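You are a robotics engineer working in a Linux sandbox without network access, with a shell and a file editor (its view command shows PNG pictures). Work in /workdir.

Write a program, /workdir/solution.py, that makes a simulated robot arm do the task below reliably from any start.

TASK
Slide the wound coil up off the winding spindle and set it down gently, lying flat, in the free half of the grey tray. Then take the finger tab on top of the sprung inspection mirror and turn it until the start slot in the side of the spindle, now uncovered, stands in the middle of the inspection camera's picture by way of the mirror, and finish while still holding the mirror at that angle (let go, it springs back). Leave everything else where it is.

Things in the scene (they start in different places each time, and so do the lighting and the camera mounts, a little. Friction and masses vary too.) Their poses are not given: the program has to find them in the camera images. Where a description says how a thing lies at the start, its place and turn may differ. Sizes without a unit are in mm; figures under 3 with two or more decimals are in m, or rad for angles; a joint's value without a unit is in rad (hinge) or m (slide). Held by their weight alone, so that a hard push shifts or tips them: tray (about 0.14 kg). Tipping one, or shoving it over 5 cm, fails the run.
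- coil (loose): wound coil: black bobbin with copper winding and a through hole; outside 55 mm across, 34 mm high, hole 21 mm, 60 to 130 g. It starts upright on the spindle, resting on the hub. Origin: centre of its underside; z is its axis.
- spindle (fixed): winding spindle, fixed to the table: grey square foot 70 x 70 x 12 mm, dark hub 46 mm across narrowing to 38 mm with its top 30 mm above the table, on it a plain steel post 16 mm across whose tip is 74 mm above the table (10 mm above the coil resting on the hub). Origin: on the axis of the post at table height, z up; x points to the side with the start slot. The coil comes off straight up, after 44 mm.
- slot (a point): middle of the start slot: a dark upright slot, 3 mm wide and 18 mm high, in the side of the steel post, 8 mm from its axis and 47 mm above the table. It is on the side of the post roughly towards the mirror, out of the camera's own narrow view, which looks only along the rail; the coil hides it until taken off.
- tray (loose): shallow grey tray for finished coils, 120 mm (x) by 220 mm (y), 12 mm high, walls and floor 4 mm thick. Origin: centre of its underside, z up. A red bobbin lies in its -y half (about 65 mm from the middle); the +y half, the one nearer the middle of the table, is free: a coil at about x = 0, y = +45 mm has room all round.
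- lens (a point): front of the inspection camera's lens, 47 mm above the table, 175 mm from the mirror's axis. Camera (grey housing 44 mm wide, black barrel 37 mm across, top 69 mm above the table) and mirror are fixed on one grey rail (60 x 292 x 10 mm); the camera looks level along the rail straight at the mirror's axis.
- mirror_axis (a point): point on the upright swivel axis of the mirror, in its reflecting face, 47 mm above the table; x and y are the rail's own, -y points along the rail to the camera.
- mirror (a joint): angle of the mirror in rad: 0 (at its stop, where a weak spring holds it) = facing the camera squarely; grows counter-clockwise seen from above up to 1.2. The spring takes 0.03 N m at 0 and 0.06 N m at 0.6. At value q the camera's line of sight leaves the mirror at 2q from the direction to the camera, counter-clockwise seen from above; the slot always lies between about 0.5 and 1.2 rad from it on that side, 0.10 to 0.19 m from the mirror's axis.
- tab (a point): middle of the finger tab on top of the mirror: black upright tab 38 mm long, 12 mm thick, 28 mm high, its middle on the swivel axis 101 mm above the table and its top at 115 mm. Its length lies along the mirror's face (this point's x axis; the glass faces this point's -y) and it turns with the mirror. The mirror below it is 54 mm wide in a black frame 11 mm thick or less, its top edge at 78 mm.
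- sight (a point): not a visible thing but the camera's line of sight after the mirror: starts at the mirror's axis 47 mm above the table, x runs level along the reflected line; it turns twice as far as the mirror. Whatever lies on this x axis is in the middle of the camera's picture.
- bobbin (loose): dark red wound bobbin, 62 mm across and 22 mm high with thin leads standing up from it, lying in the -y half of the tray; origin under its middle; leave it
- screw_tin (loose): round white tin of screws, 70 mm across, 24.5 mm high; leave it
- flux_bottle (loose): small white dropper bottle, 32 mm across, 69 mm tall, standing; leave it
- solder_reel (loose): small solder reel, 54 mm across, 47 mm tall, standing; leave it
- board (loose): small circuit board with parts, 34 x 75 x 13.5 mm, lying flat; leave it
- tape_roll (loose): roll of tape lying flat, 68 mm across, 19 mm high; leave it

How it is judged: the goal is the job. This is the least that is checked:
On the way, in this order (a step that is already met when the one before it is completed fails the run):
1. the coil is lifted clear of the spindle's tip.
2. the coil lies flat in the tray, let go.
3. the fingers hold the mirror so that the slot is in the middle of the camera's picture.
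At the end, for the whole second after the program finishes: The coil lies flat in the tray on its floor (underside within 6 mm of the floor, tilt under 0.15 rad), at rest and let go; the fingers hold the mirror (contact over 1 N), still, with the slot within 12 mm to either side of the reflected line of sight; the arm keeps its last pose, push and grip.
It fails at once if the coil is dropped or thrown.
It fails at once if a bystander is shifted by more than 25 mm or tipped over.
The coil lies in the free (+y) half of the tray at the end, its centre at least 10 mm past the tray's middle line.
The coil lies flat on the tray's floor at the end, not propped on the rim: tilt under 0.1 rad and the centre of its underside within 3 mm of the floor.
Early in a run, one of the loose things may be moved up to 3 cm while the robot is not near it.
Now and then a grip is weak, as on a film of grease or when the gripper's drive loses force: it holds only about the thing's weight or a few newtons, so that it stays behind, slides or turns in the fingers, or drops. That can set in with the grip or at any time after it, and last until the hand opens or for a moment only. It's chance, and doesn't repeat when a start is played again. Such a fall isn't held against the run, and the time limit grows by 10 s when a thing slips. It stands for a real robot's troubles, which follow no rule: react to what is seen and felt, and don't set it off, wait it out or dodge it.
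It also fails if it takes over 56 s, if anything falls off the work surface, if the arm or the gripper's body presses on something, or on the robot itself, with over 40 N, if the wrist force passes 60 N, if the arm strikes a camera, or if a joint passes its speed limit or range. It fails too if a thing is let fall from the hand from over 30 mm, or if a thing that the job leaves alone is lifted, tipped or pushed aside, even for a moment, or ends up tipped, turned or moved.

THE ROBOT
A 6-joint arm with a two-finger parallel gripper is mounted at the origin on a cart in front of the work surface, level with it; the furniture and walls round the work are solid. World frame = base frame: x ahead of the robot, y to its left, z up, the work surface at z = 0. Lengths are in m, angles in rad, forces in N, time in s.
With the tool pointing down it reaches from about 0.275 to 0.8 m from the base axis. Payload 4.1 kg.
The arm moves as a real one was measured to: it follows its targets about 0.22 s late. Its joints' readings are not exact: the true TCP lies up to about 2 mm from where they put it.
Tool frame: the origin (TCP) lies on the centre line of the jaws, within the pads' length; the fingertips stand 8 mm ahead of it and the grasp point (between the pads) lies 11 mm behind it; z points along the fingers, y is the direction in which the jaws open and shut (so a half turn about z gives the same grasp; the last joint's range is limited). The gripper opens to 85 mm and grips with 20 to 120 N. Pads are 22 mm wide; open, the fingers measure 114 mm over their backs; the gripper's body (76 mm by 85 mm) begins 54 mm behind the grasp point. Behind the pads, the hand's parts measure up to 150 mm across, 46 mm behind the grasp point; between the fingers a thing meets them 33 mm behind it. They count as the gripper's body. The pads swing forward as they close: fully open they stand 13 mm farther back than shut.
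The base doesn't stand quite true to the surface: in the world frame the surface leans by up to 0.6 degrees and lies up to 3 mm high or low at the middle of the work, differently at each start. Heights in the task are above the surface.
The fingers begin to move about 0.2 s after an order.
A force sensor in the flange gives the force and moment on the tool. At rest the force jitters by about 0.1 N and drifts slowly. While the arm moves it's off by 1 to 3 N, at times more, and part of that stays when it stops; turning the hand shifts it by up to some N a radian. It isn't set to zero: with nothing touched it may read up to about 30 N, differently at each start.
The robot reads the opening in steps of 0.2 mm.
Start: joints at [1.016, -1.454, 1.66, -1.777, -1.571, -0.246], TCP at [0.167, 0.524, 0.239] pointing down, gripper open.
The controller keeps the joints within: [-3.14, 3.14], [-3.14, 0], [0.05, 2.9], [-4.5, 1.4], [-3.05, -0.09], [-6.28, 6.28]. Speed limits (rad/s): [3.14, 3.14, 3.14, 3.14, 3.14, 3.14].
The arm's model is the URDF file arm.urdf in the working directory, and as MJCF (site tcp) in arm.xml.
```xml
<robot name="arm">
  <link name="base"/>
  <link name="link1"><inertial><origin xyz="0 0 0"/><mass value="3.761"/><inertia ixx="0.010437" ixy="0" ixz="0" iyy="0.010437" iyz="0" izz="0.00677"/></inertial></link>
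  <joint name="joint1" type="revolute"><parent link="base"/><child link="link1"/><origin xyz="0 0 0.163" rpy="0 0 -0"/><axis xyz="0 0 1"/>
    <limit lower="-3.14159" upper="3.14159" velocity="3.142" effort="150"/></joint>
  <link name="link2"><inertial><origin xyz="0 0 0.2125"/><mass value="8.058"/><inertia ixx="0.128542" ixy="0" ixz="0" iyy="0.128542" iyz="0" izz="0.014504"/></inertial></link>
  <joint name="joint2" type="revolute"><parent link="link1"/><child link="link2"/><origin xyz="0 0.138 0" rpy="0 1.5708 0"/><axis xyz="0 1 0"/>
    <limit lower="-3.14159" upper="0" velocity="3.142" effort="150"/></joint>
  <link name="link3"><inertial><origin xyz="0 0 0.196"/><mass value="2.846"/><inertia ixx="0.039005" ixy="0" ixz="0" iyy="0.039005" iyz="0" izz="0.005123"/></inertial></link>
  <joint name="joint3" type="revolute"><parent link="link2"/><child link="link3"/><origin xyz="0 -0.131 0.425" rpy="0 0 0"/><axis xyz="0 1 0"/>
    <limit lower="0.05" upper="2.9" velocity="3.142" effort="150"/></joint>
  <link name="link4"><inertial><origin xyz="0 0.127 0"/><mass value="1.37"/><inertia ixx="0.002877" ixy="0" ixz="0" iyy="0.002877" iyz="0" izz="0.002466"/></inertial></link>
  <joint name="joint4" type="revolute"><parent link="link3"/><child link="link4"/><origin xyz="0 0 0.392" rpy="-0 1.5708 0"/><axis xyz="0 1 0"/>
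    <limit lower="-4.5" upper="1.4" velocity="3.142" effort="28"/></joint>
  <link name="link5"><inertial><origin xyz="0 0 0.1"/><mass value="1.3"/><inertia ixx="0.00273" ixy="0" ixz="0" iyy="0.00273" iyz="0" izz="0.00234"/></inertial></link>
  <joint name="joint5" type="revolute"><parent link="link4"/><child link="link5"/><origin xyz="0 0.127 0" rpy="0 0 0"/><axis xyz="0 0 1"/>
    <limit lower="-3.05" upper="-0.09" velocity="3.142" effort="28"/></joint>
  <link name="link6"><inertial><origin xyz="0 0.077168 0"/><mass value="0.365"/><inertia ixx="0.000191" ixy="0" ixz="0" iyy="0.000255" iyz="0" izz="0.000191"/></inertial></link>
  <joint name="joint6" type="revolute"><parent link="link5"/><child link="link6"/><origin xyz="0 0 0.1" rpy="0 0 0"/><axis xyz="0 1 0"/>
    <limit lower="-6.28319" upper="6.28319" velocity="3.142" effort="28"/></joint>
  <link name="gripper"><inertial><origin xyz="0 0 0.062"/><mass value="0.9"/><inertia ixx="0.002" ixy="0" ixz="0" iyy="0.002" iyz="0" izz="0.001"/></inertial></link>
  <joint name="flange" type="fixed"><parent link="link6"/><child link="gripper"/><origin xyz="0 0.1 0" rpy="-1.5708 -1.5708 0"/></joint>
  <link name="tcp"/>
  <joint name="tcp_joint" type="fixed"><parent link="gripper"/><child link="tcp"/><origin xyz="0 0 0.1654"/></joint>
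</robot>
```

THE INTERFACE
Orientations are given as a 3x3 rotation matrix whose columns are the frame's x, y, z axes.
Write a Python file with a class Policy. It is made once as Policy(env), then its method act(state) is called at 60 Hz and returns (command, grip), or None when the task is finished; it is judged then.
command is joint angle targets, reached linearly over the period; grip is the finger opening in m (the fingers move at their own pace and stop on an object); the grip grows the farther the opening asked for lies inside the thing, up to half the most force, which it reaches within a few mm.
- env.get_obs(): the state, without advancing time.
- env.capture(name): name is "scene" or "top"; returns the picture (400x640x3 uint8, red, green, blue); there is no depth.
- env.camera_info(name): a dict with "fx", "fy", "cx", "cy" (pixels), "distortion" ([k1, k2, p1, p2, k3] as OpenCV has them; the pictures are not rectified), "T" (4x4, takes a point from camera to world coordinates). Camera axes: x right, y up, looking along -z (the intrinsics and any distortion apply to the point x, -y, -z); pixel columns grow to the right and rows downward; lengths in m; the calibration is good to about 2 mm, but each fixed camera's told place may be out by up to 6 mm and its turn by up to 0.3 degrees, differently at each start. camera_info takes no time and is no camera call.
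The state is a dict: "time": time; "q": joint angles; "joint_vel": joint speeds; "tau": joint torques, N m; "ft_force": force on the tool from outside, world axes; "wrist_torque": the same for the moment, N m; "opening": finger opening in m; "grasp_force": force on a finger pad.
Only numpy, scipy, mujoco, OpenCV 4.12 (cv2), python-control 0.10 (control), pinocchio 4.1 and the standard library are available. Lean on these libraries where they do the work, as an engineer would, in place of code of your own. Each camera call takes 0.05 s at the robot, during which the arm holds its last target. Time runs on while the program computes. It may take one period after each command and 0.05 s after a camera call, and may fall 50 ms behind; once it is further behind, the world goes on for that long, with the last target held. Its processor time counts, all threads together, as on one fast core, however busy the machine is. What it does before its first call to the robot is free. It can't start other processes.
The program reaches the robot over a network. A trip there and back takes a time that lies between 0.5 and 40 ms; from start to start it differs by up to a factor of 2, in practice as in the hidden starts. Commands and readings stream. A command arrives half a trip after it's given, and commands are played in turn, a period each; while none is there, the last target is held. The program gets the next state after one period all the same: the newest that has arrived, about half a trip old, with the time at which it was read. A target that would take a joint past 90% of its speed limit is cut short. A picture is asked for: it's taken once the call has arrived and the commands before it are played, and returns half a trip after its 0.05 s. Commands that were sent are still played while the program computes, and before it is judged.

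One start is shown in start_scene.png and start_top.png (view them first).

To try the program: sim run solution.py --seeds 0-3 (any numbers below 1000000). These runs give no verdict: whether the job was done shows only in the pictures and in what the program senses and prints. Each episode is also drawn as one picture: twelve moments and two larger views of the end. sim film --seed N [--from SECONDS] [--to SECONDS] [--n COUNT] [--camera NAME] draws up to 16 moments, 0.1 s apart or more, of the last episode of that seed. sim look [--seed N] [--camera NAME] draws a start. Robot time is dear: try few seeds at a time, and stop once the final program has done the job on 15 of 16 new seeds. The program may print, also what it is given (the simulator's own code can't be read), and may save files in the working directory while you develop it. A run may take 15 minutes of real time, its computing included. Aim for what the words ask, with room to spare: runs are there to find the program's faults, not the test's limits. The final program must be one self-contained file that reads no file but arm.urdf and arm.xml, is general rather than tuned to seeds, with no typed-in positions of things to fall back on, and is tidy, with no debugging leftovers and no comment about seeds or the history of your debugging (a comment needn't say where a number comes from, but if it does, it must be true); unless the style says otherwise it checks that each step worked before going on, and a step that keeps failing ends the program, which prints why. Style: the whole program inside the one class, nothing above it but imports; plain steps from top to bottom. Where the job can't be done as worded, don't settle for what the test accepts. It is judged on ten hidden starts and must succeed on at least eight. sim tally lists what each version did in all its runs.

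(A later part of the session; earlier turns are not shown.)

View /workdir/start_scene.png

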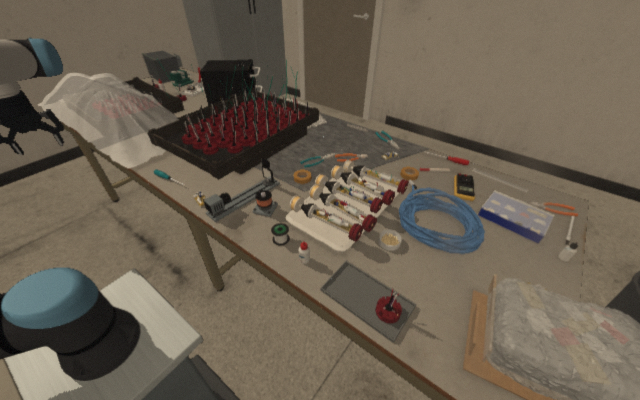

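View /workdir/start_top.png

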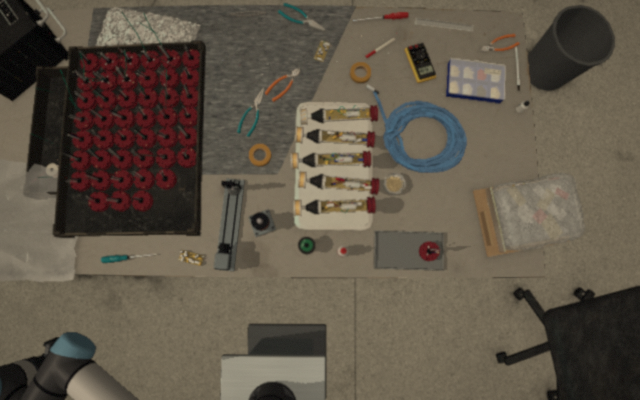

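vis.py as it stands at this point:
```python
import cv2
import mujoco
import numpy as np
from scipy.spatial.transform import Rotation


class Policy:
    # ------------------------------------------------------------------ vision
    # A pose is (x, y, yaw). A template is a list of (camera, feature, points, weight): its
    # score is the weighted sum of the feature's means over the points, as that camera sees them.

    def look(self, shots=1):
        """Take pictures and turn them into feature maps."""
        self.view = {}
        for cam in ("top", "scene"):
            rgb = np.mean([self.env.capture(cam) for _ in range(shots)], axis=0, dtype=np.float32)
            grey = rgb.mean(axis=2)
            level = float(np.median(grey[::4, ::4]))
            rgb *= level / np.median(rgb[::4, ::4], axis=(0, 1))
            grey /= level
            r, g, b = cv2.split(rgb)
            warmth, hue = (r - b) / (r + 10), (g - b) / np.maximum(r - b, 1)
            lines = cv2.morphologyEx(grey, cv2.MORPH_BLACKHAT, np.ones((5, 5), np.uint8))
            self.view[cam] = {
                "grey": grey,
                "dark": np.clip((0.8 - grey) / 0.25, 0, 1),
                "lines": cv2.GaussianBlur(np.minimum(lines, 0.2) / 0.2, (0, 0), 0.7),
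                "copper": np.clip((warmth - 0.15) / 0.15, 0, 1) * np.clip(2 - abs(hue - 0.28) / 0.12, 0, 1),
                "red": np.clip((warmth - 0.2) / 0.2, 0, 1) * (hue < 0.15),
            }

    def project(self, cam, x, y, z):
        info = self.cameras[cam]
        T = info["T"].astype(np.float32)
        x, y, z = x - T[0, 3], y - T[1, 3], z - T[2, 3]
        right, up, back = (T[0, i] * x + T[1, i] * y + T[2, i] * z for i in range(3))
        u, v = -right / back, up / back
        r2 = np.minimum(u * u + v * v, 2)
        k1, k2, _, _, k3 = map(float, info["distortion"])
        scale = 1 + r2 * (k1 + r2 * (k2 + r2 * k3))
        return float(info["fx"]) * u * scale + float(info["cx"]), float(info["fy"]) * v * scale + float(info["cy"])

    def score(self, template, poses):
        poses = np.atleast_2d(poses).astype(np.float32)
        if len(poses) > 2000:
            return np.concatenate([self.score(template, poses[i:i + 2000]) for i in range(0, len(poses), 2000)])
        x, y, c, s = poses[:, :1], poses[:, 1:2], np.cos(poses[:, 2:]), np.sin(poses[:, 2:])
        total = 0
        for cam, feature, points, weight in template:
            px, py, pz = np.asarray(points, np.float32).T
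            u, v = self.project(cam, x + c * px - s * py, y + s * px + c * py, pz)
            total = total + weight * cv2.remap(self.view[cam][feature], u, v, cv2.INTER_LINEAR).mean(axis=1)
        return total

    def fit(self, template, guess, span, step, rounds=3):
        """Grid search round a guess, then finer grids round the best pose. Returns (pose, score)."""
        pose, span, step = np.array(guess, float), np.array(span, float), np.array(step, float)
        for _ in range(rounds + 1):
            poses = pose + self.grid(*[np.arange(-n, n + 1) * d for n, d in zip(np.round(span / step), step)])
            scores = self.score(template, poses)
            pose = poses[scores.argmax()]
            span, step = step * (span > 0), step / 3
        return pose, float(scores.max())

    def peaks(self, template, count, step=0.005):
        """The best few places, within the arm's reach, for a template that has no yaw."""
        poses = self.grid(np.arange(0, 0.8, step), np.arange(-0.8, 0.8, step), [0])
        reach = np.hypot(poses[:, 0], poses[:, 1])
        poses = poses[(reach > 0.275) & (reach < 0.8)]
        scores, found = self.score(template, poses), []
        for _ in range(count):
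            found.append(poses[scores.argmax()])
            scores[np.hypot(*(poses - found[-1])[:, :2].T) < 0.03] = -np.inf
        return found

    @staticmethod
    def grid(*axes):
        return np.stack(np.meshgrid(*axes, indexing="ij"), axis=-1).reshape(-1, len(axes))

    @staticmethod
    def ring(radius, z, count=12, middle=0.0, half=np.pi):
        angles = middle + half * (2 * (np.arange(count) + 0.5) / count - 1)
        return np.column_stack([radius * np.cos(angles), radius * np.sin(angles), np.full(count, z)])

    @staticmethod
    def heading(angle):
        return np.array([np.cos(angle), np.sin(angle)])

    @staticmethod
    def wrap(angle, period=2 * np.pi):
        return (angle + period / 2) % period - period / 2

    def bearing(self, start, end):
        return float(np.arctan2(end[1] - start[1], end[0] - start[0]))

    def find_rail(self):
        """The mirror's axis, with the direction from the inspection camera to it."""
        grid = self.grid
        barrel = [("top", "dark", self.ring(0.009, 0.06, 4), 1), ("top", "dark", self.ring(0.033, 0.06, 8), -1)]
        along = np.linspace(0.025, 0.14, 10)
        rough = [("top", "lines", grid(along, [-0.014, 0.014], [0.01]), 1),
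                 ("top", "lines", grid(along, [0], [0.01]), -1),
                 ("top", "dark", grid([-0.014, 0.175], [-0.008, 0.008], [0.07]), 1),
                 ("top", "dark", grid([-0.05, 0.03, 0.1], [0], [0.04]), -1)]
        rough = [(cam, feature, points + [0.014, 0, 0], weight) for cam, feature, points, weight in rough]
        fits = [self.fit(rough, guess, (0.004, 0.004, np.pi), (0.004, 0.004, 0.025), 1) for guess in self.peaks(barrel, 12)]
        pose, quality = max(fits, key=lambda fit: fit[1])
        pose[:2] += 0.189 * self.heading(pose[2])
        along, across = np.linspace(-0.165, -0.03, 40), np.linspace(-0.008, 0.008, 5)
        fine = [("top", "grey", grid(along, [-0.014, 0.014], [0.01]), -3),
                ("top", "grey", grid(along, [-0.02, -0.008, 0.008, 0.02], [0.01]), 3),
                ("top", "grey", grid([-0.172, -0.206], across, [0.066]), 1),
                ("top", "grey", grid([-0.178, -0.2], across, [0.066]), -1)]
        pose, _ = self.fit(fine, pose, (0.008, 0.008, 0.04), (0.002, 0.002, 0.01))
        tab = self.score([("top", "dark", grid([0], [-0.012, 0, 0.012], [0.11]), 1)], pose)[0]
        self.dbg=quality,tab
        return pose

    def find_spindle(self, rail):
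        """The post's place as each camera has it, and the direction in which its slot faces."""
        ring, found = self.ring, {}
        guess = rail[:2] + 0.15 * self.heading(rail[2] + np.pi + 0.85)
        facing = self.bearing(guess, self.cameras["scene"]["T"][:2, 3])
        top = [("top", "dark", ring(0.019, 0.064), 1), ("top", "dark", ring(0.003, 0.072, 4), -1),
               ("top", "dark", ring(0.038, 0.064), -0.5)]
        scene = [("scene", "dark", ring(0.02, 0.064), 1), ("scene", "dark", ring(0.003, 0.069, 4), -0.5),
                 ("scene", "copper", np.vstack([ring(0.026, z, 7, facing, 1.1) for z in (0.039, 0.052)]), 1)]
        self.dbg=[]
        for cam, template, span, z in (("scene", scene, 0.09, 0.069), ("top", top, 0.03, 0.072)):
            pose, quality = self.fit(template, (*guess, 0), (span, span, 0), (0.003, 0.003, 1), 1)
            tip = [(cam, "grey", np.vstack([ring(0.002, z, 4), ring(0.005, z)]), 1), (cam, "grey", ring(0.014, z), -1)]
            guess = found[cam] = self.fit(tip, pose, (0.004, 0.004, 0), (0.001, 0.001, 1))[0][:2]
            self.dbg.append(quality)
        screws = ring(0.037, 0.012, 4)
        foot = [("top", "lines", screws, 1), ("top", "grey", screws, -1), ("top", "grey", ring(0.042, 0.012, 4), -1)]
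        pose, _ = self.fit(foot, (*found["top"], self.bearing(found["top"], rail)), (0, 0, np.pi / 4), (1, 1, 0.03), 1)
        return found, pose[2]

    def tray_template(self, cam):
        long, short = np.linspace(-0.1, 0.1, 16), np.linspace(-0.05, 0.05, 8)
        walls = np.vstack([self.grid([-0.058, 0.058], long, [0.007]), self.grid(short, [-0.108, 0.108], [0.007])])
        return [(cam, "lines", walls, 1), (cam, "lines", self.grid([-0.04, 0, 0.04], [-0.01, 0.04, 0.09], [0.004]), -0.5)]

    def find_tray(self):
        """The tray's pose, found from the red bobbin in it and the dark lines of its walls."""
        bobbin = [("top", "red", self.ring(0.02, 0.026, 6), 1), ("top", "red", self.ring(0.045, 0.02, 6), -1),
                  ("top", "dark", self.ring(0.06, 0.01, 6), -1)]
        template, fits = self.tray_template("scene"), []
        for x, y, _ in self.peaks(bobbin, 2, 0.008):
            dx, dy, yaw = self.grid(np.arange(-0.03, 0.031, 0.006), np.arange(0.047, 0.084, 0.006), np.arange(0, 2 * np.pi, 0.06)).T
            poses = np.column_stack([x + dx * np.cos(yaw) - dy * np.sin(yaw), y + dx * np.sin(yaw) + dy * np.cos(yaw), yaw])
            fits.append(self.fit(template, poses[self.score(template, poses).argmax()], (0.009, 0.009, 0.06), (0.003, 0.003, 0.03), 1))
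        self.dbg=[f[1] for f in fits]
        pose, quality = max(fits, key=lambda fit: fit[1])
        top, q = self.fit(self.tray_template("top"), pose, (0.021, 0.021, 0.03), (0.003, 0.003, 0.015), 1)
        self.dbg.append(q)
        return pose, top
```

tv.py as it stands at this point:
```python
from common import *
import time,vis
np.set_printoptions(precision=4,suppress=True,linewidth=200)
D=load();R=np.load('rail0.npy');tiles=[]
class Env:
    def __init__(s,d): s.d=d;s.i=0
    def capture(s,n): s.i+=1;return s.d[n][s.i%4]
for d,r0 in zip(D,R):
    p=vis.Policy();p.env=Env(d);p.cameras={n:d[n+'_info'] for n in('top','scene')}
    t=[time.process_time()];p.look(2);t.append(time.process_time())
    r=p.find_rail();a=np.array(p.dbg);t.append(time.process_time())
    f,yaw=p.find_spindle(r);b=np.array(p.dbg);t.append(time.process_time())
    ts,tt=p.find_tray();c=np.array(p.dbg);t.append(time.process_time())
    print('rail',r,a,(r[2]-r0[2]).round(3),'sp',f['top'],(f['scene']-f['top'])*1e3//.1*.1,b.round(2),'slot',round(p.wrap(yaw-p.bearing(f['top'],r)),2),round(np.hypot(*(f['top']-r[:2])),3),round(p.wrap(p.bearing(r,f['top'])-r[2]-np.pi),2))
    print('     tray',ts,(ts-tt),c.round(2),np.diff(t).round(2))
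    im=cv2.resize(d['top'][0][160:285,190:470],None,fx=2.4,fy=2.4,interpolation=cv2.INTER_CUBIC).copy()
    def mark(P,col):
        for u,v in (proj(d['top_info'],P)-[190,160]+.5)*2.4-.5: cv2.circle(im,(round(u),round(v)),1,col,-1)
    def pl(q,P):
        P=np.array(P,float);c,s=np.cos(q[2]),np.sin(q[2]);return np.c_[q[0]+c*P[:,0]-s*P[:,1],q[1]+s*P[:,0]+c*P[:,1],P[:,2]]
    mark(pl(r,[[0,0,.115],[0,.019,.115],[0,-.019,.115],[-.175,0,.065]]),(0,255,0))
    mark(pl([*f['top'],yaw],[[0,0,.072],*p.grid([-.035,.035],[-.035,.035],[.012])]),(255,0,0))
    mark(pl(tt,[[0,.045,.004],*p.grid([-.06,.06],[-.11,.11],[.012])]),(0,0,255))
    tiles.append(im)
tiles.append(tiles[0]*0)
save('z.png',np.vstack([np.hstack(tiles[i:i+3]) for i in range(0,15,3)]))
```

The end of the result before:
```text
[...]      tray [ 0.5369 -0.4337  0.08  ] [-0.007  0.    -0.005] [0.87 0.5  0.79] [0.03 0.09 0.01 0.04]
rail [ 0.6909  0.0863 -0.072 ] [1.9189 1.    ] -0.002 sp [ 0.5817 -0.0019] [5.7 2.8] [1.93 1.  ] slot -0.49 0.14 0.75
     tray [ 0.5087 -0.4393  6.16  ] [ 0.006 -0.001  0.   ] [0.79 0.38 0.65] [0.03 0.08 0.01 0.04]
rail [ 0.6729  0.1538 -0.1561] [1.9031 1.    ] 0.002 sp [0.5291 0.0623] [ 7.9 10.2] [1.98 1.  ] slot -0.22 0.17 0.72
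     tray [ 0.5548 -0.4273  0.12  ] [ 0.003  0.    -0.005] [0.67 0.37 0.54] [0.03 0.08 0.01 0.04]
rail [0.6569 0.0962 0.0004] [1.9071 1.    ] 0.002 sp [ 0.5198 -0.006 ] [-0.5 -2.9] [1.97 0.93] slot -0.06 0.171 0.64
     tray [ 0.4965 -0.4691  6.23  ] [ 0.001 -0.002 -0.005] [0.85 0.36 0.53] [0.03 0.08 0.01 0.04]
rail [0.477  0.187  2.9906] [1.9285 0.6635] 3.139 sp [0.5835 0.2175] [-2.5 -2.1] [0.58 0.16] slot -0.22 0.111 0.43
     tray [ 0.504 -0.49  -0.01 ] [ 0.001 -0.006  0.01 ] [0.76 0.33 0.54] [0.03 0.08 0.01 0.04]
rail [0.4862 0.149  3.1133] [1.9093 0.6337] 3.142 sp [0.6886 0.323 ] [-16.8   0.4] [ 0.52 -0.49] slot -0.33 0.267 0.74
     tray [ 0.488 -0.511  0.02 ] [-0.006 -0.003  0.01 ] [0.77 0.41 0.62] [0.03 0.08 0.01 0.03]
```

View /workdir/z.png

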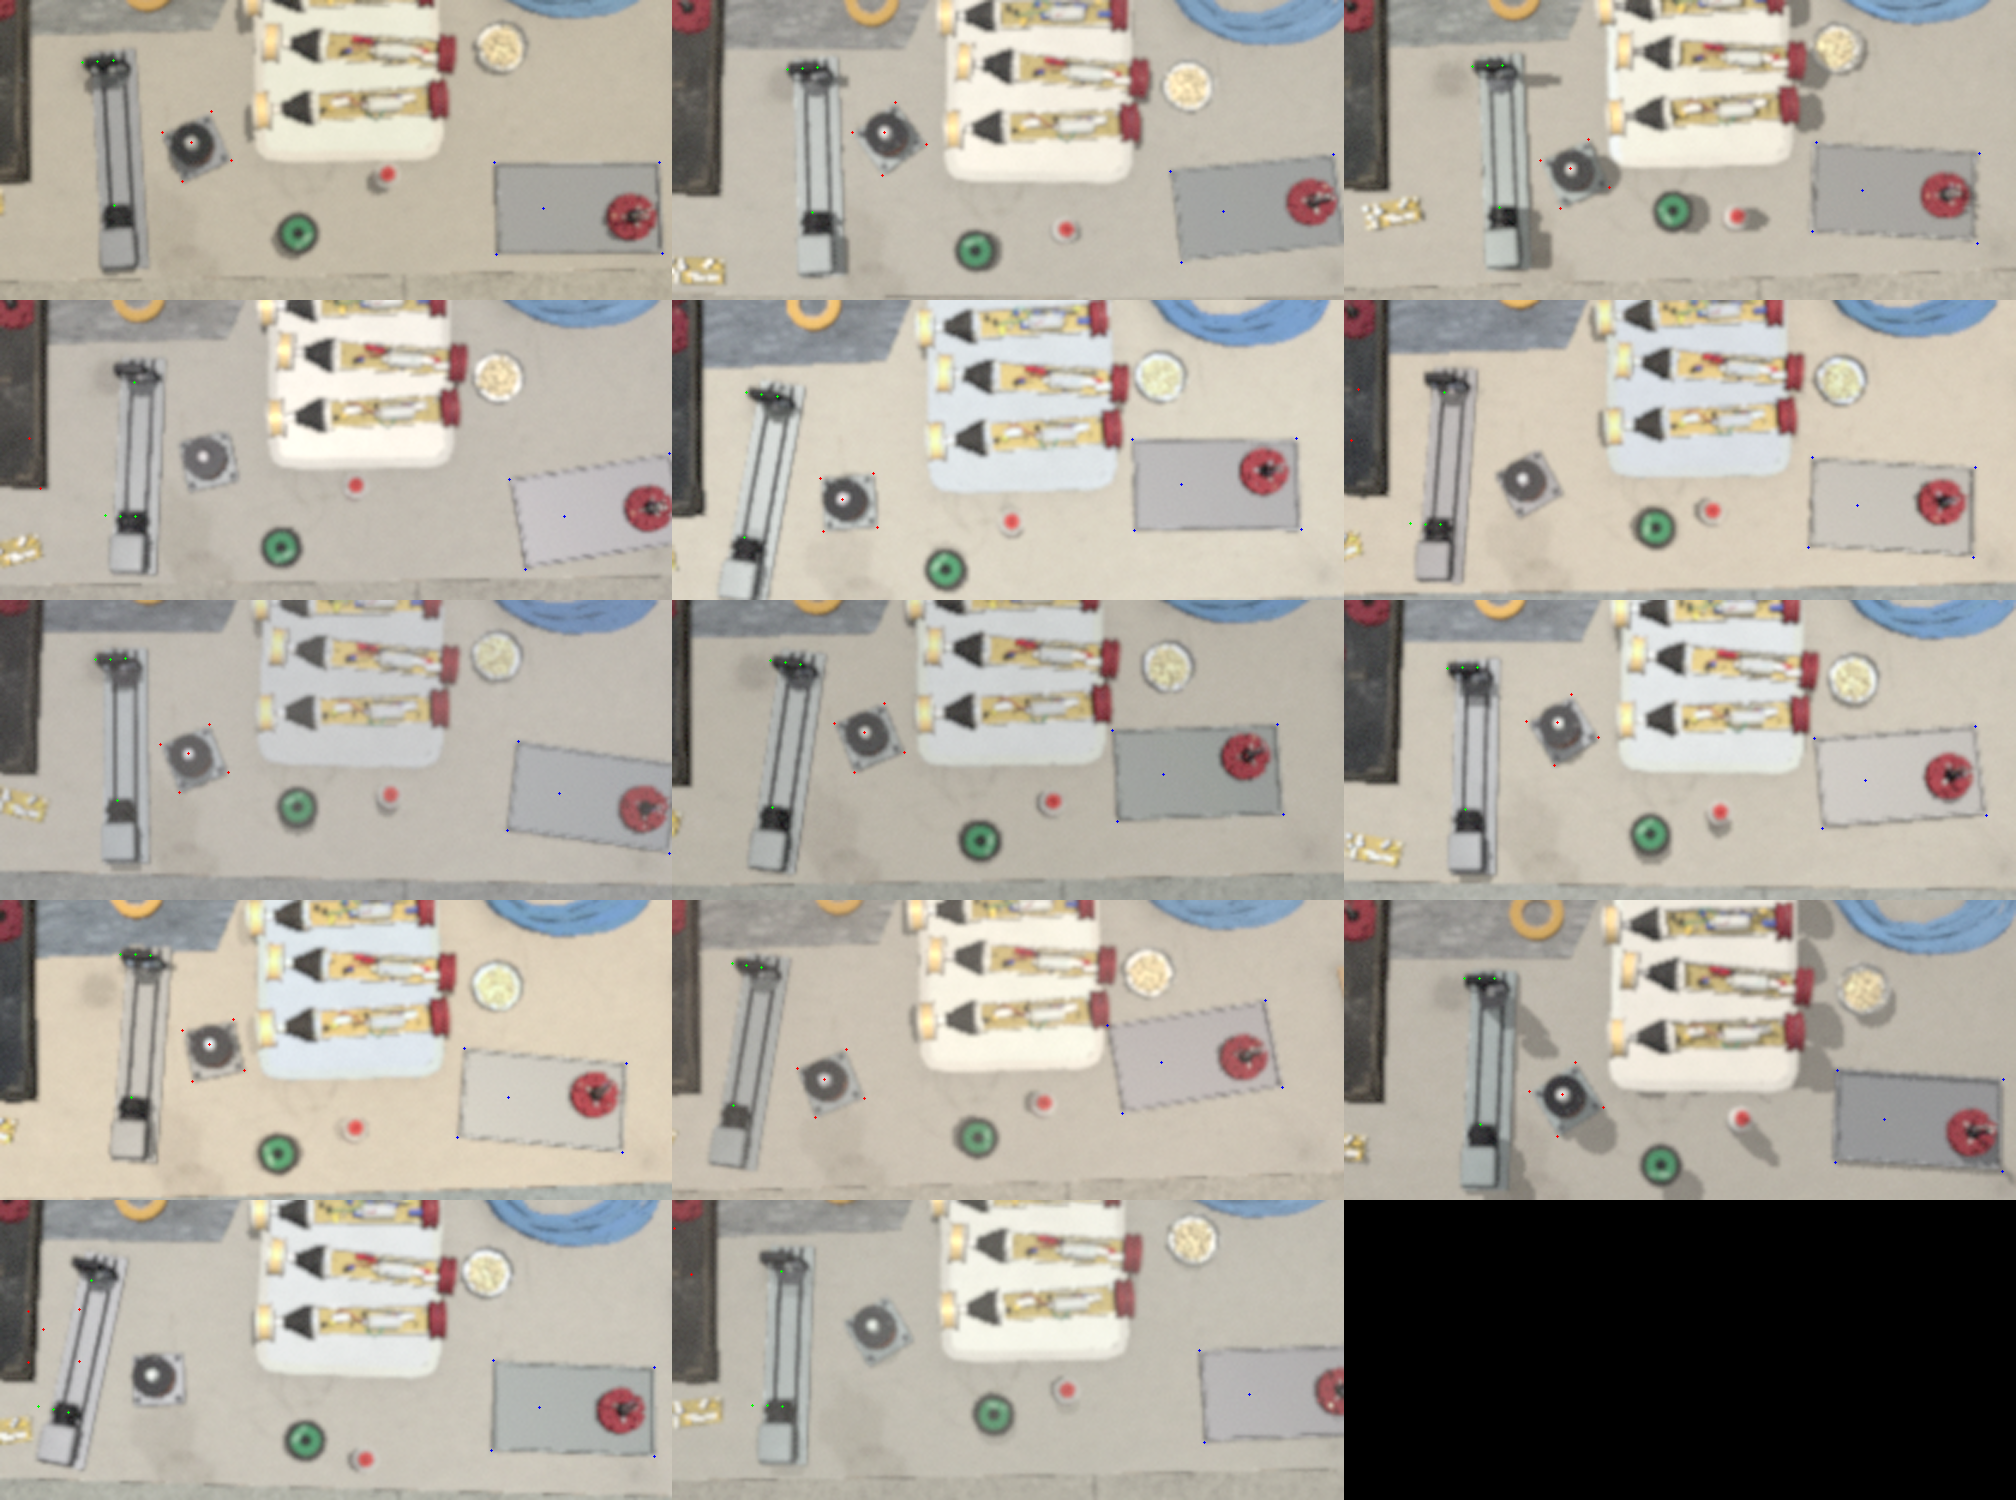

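```bash
cd /workdir; python3 - <<'E'
s=open('vis.py').read()
a=s.index('    def find_rail');b=s.index('    def tray_template')
s=s[:a]+'''    def find_spindle(self):
        """The place of the post with the coil on it, as the top and the scene camera have it."""
        ring, found = self.ring, {}
        blob = [("scene", "copper", self.grid([-0.01, 0.01], [-0.01, 0.01], [0.03]), 1),
                ("top", "dark", ring(0.016, 0.064, 4), 1), ("top", "dark", ring(0.05, 0.064, 6), -1)]
        top = [("top", "dark", ring(0.019, 0.064), 1), ("top", "dark", ring(0.003, 0.072, 4), -1),
               ("top", "dark", ring(0.038, 0.064), -0.5)]
        fits = []
        for guess in self.peaks(blob, 5):
            facing = self.bearing(guess, self.cameras["scene"]["T"][:2, 3])
            scene = [("scene", "dark", ring(0.02, 0.064), 1), ("scene", "dark", ring(0.003, 0.069, 4), -0.5),
                     ("scene", "copper", np.vstack([ring(0.026, z, 7, facing, 1.1) for z in (0.039, 0.052)]), 1)]
            fits.append([self.fit(template, guess, (0.036, 0.036, 0), (0.003, 0.003, 1), 1) for template in (top, scene)])
        best = max(fits, key=lambda pair: pair[0][1] + pair[1][1])
        self.dbg=sorted(p[0][1]+p[1][1] for p in fits)[-2:]
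        for cam, z, (pose, _) in zip(("top", "scene"), (0.072, 0.069), best):
            tip = [(cam, "grey", np.vstack([ring(0.002, z, 4), ring(0.005, z)]), 1), (cam, "grey", ring(0.014, z), -1)]
            found[cam] = self.fit(tip, pose, (0.004, 0.004, 0), (0.001, 0.001, 1))[0][:2]
        return found

    def find_rail(self, post):
        """The mirror's axis in the top camera, with the direction from the lens to it."""
        grid = self.grid
        along, across = np.linspace(-0.165, -0.03, 40), np.linspace(-0.008, 0.008, 5)
        rough = [("top", "lines", grid(along[::5], [-0.014, 0.014], [0.01]), 1),
                 ("top", "lines", grid(along[::5], [0], [0.01]), -1),
                 ("top", "dark", grid([-0.196, -0.182, 0], [-0.008, 0.008], [0.07]), 1),
                 ("top", "dark", grid([-0.225, -0.16, -0.07], [0], [0.05]), -1)]
        fine = [("top", "grey", grid(along, [-0.014, 0.014], [0.01]), -3),
                ("top", "grey", grid(along, [-0.02, -0.008, 0.008, 0.02], [0.01]), 3),
                ("top", "grey", grid([-0.172, -0.206], across, [0.066]), 1),
                ("top", "grey", grid([-0.178, -0.2], across, [0.066]), -1)]
        ahead, left, yaw = grid(np.arange(0.02, 0.2, 0.008), np.arange(0.035, 0.2, 0.004), np.arange(-np.pi, np.pi, 0.04)).T
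        poses = np.column_stack([post[0] + ahead * np.cos(yaw) - left * np.sin(yaw),
                                 post[1] + ahead * np.sin(yaw) + left * np.cos(yaw), yaw])
        pose, quality = self.fit(rough, poses[self.score(rough, poses).argmax()], (0.008, 0.008, 0.04), (0.002, 0.002, 0.02), 0)
        self.dbg=[quality]
        return self.fit(fine, pose, (0.008, 0.008, 0.04), (0.002, 0.002, 0.01))[0]

    def find_slot(self, post, mirror):
        """The slot's place, from the turn of the spindle's square foot."""
        screws = self.ring(0.037, 0.012, 4)
        foot = [("top", "lines", screws, 1), ("top", "grey", screws, -1), ("top", "grey", self.ring(0.042, 0.012, 4), -1)]
        towards = self.bearing(post, mirror)
        yaw = self.fit(foot, (*post, towards), (0, 0, np.pi / 4), (1, 1, 0.03), 1)[0][2]
        return yaw

'''+s[b:]
open('vis.py','w').write(s)
s=open('tv.py').read()
s=s.replace("r=p.find_rail();a=np.array(p.dbg)","f=p.find_spindle();b=np.array(p.dbg)").replace("f,yaw=p.find_spindle(r);b=np.array(p.dbg)","r=p.find_rail(f['top']);a=np.array(p.dbg);yaw=p.find_slot(f['top'],r)").replace("'slot',","'slot',round(yaw,2),")
open('tv.py','w').write(s)
E
python3 tv.py | cut -c1-200
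cat > exp.py <<'E'
import sys; sys.path.insert(0,'/workdir')
import numpy as np, mujoco, pickle, vis
from scipy.spatial.transform import Rotation
class Policy(vis.Policy):
    def __init__(s,env):
        s.env=env;s.model=mujoco.MjModel.from_xml_path('arm.xml');s.data=mujoco.MjData(s.model)
        s.cameras={n:env.camera_info(n) for n in('top','scene')}
        s.st=env.get_obs();s.q=s.st['q'].copy();s.pos,s.R=s.fk(s.q);s.grip=.085;s.g=s.run();s.log=[]
    def fk(s,q):
        s.data.qpos[:]=q;mujoco.mj_kinematics(s.model,s.data);return s.data.site_xpos[0].copy(),s.data.site_xmat[0].reshape(3,3).copy()
    def act(s,st):
        s.st=st
        try: next(s.g)
        except StopIteration:
            pickle.dump(s.log,open('log.pkl','wb'));return None
        J=np.zeros((6,6))
        for _ in range(2):
            p,R=s.fk(s.q);mujoco.mj_comPos(s.model,s.data);mujoco.mj_jacSite(s.model,s.data,J[:3],J[3:],0)
            s.q=s.q+np.linalg.solve(J,np.r_[s.pos-p,Rotation.from_matrix(s.R@R.T).as_rotvec()])
        s.log.append(np.r_[st['time'],s.pos,s.fk(st['q'])[0],st['ft_force'],st['wrist_torque'],s.grip,st['opening'],st['grasp_force']])
        return s.q,s.grip
    def down(s,a): return np.array([[-np.sin(a),np.cos(a),0],[np.cos(a),np.sin(a),0],[0,0,-1]]).T
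    def move(s,p,R,T):
        p0,R0=s.pos,s.R;w=Rotation.from_matrix(R@R0.T).as_rotvec();n=int(T*60)
        for i in range(1,n+1):
            t=i/n;k=t**3*(10-15*t+6*t*t);s.pos=p0+k*(np.array(p)-p0);s.R=Rotation.from_rotvec(k*w).as_matrix()@R0;yield
    def wait(s,T):
        for _ in range(int(T*60)): yield
    def run(s):
        print(s.R)
        s.look(2);f=s.find_spindle();r=s.find_rail(f['top']);c=(f['top']+f['scene'])/2;print(f,r)
        a=r[2];R=s.down(a)
        if R[:,1]@s.R[:,1]<0:R=s.down(a+np.pi)
        c=c+.004*s.heading(a)
        yield from s.move([*c,.18],R,2.2)
        yield from s.move([*c,.041],R,1.5)
        yield from s.wait(.7);f0=s.st['ft_force'].copy()
        while s.grip>.05:
            s.grip-=.015/60
            F=s.st['ft_force']-f0
            if np.linalg.norm(F)>4:break
            yield
        yield from s.wait(1)
        F=s.st['ft_force']-f0;d=R[:,1]*np.sign(F@R[:,1]);e=(s.st['opening']-.055)/2+.0025
        yield from s.move(s.pos+d*e,R,.4)
        yield from s.wait(.5)
        s.grip=.048
        yield from s.wait(1)
        for sg in(1,-1,-1,1):
            yield from s.move(s.pos+sg*d*.003,R,.5)
            yield from s.wait(.4)
        yield from s.move(s.pos+[0,0,.02],R,.6)
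        yield from s.wait(.6)
        s.look();pickle.dump(s.env.capture('scene'),open('im.pkl','wb'))
        for i in range(200):
            s.pos=s.pos-[0,0,.01/60]
            if i==0:f0=s.st['ft_force'].copy()
            if (s.st['ft_force']-f0)[2]>4:break
            yield
        yield from s.wait(.8)
        s.grip=.085
        yield from s.wait(1)
E
sim run exp.py --seeds 0
cat > pl.py <<'E'
import pickle,sys,numpy as np,matplotlib;matplotlib.use('Agg');import matplotlib.pyplot as P
L=np.array(pickle.load(open(sys.argv[1],'rb')));t0,t1=map(float,sys.argv[2:4]);L[:,7:13]-=L[0,7:13];L=L[(L[:,0]>t0)&(L[:,0]<t1)];t=L[:,0]
f,a=P.subplots(6,1,figsize=(19,15),sharex=True)
for i in(0,1):a[0].plot(t,1e3*(L[:,1+i]-np.median(L[:,1+i])),'--',c='C%d'%i);a[0].plot(t,1e3*(L[:,4+i]-np.median(L[:,1+i])),c='C%d'%i)
a[1].plot(t,L[:,[3,6]]*1e3);a[2].plot(t,L[:,7:10]);a[3].plot(t,L[:,10:13]);a[4].plot(t,L[:,13:15]*1e3);a[5].plot(t,L[:,15])
for x in a:x.grid()
P.tight_layout();P.savefig('z.png')
E
python3 pl.py log.pkl 3.8 99
```

View /workdir/z.png

```text
rail [0.6554 0.1336 0.0654] [1.8979] 0.002 sp [0.5584 0.0233] [ 6.4 -5.6] [1.11 2.96] slot 0.39 -0.46 0.147 0.78
     tray [ 0.473 -0.484 -0.01 ] [ 0.005 -0.009  0.01 ] [0.74 0.39 0.53] [0.04 0.03 0.16 0.03]
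rail [0.6747 0.1133 0.0525] [1.9145] 0.002 sp [0.6011 0.014 ] [2.4 6.9] [1.17 2.91] slot 0.63 -0.3 0.124 0.88
     tray [ 0.5059 -0.4764  0.09  ] [-0.004 -0.004 -0.01 ] [0.75 0.41 0.21] [0.03 0.03 0.16 0.03]
rail [0.6691 0.0869 0.0325] [1.916] -0.006 sp [ 0.54   -0.0123] [-7.3  4.7] [1.23 2.9 ] slot 0.4 -0.26 0.163 0.62
     tray [ 0.4908 -0.4371  6.19  ] [-0.011  0.003  0.01 ] [0.88 0.4  0.3 ] [0.03 0.04 0.18 0.04]
rail [ 0.657   0.1056 -0.032 ] [1.903] -0.003 sp [0.5515 0.0151] [-3.2  3.2] [1.16 2.93] slot 0.21 -0.5 0.139 0.74
     tray [ 0.4734 -0.4971  0.14  ] [-0.005  0.004  0.   ] [0.73 0.4  0.57] [0.03 0.04 0.16 0.04]
rail [ 0.6541  0.1392 -0.1823] [1.9274] -0.001 sp [0.5267 0.0468] [4.6 4.5] [1.2  2.96] slot 0.06 -0.57 0.157 0.81
     tray [ 0.54   -0.4378  6.24  ] [ 0.005 -0.002 -0.015] [0.73 0.46 0.51] [0.03 0.04 0.15 0.04]
rail [ 0.659   0.1484 -0.0571] [1.897] 0.001 sp [0.5333 0.0441] [1.9 2.5] [2.94 2.94] slot 0.49 -0.2 0.163 0.75
     tray [ 0.4941 -0.4438  6.2   ] [ 0.002 -0.005  0.005] [0.8  0.47 0.67] [0.03 0.03 0.15 0.03]
rail [0.6597 0.1224 0.0514] [1.8786] 0.002 sp [0.5467 0.0234] [ 6.2 11.1] [1.1  2.97] slot 0.42 -0.3 0.15 0.67
     tray [ 0.5104 -0.5069  6.16  ] [0.004 0.006 0.   ] [0.83 0.39 0.64] [0.03 0.04 0.16 0.03]
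rail [ 0.6619  0.096  -0.1275] [1.9148] 0.004 sp [0.5804 0.0027] [-0.9  2.5] [0.88 2.9 ] slot 0.38 -0.47 0.124 0.98
     tray [ 0.519 -0.43   0.01 ] [-0.01  -0.002 -0.01 ] [0.77 0.48 0.45] [0.03 0.03 0.16 0.03]
rail [0.6658 0.1362 0.0095] [1.9045] -0.001 sp [0.6036 0.0182] [-8.1  3.9] [1.34 2.92] slot 0.58 -0.51 0.133 1.08
     tray [ 0.5369 -0.4337  0.08  ] [-0.007  0.    -0.005] [0.87 0.5  0.79] [0.03 0.03 0.15 0.03]
rail [ 0.691   0.0862 -0.072 ] [1.9022] -0.002 sp [ 0.5817 -0.0021] [5.5 2.9] [1.18 2.93] slot 0.19 -0.49 0.14 0.75
     tray [ 0.5087 -0.4393  6.16  ] [ 0.006 -0.001  0.   ] [0.79 0.38 0.65] [0.02 0.03 0.14 0.03]
rail [ 0.6728  0.154  -0.1546] [1.8679] 0.004 sp [0.529  0.0623] [ 8.1 10.2] [2.98 2.98] slot 0.35 -0.22 0.171 0.72
     tray [ 0.5548 -0.4273  0.12  ] [ 0.003  0.    -0.005] [0.67 0.37 0.54] [0.03 0.03 0.16 0.03]
rail [ 0.6568  0.0961 -0.0005] [1.9068] 0.001 sp [ 0.5199 -0.006 ] [-0.5 -2.6] [2.88 2.89] slot 0.58 -0.06 0.171 0.64
     tray [ 0.4965 -0.4691  6.23  ] [ 0.001 -0.002 -0.005] [0.85 0.36 0.53] [0.03 0.03 0.14 0.03]
rail [ 0.6621  0.159  -0.1497] [1.9215] -0.001 sp [0.5279 0.074 ] [-0.3 -5.2] [2.91 2.91] slot 0.07 -0.49 0.159 0.71
     tray [ 0.504 -0.49  -0.01 ] [ 0.001 -0.006  0.01 ] [0.76 0.33 0.54] [0.03 0.03 0.16 0.04]
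rail [ 0.6705  0.1435 -0.0316] [1.8994] -0.003 sp [0.5884 0.0256] [-4.   2.1] [1.17 2.97] slot 0.53 -0.43 0.144 0.99
     tray [ 0.488 -0.511  0.02 ] [-0.006 -0.003  0.01 ] [0.77 0.41 0.62] [0.03 0.03 0.15 0.04]
seed 0: ran (19.21 s, 0.06 s of it while the program computed)
  peaks (forces smoothed over 0.04 s; joint_speed as a share of its limit): {'wrist_N': 48.81, 'joint_speed': 0.46}
  printed:
    [[ 3.03893375e-01  9.52706050e-01 -1.63602640e-06]
     [ 9.52706049e-01 -3.03893375e-01 -1.63730094e-05]
     [-1.60958427e-05  3.41699682e-06 -1.00000000e+00]]
    {'top': array([0.60111111, 0.01385185]), 'scene': array([0.60351852, 0.02092593])} [0.67475566 0.11359328 0.05433327]
seed 0 drawn, picture: /workdir/pics/film_15_0.png
1 run
```

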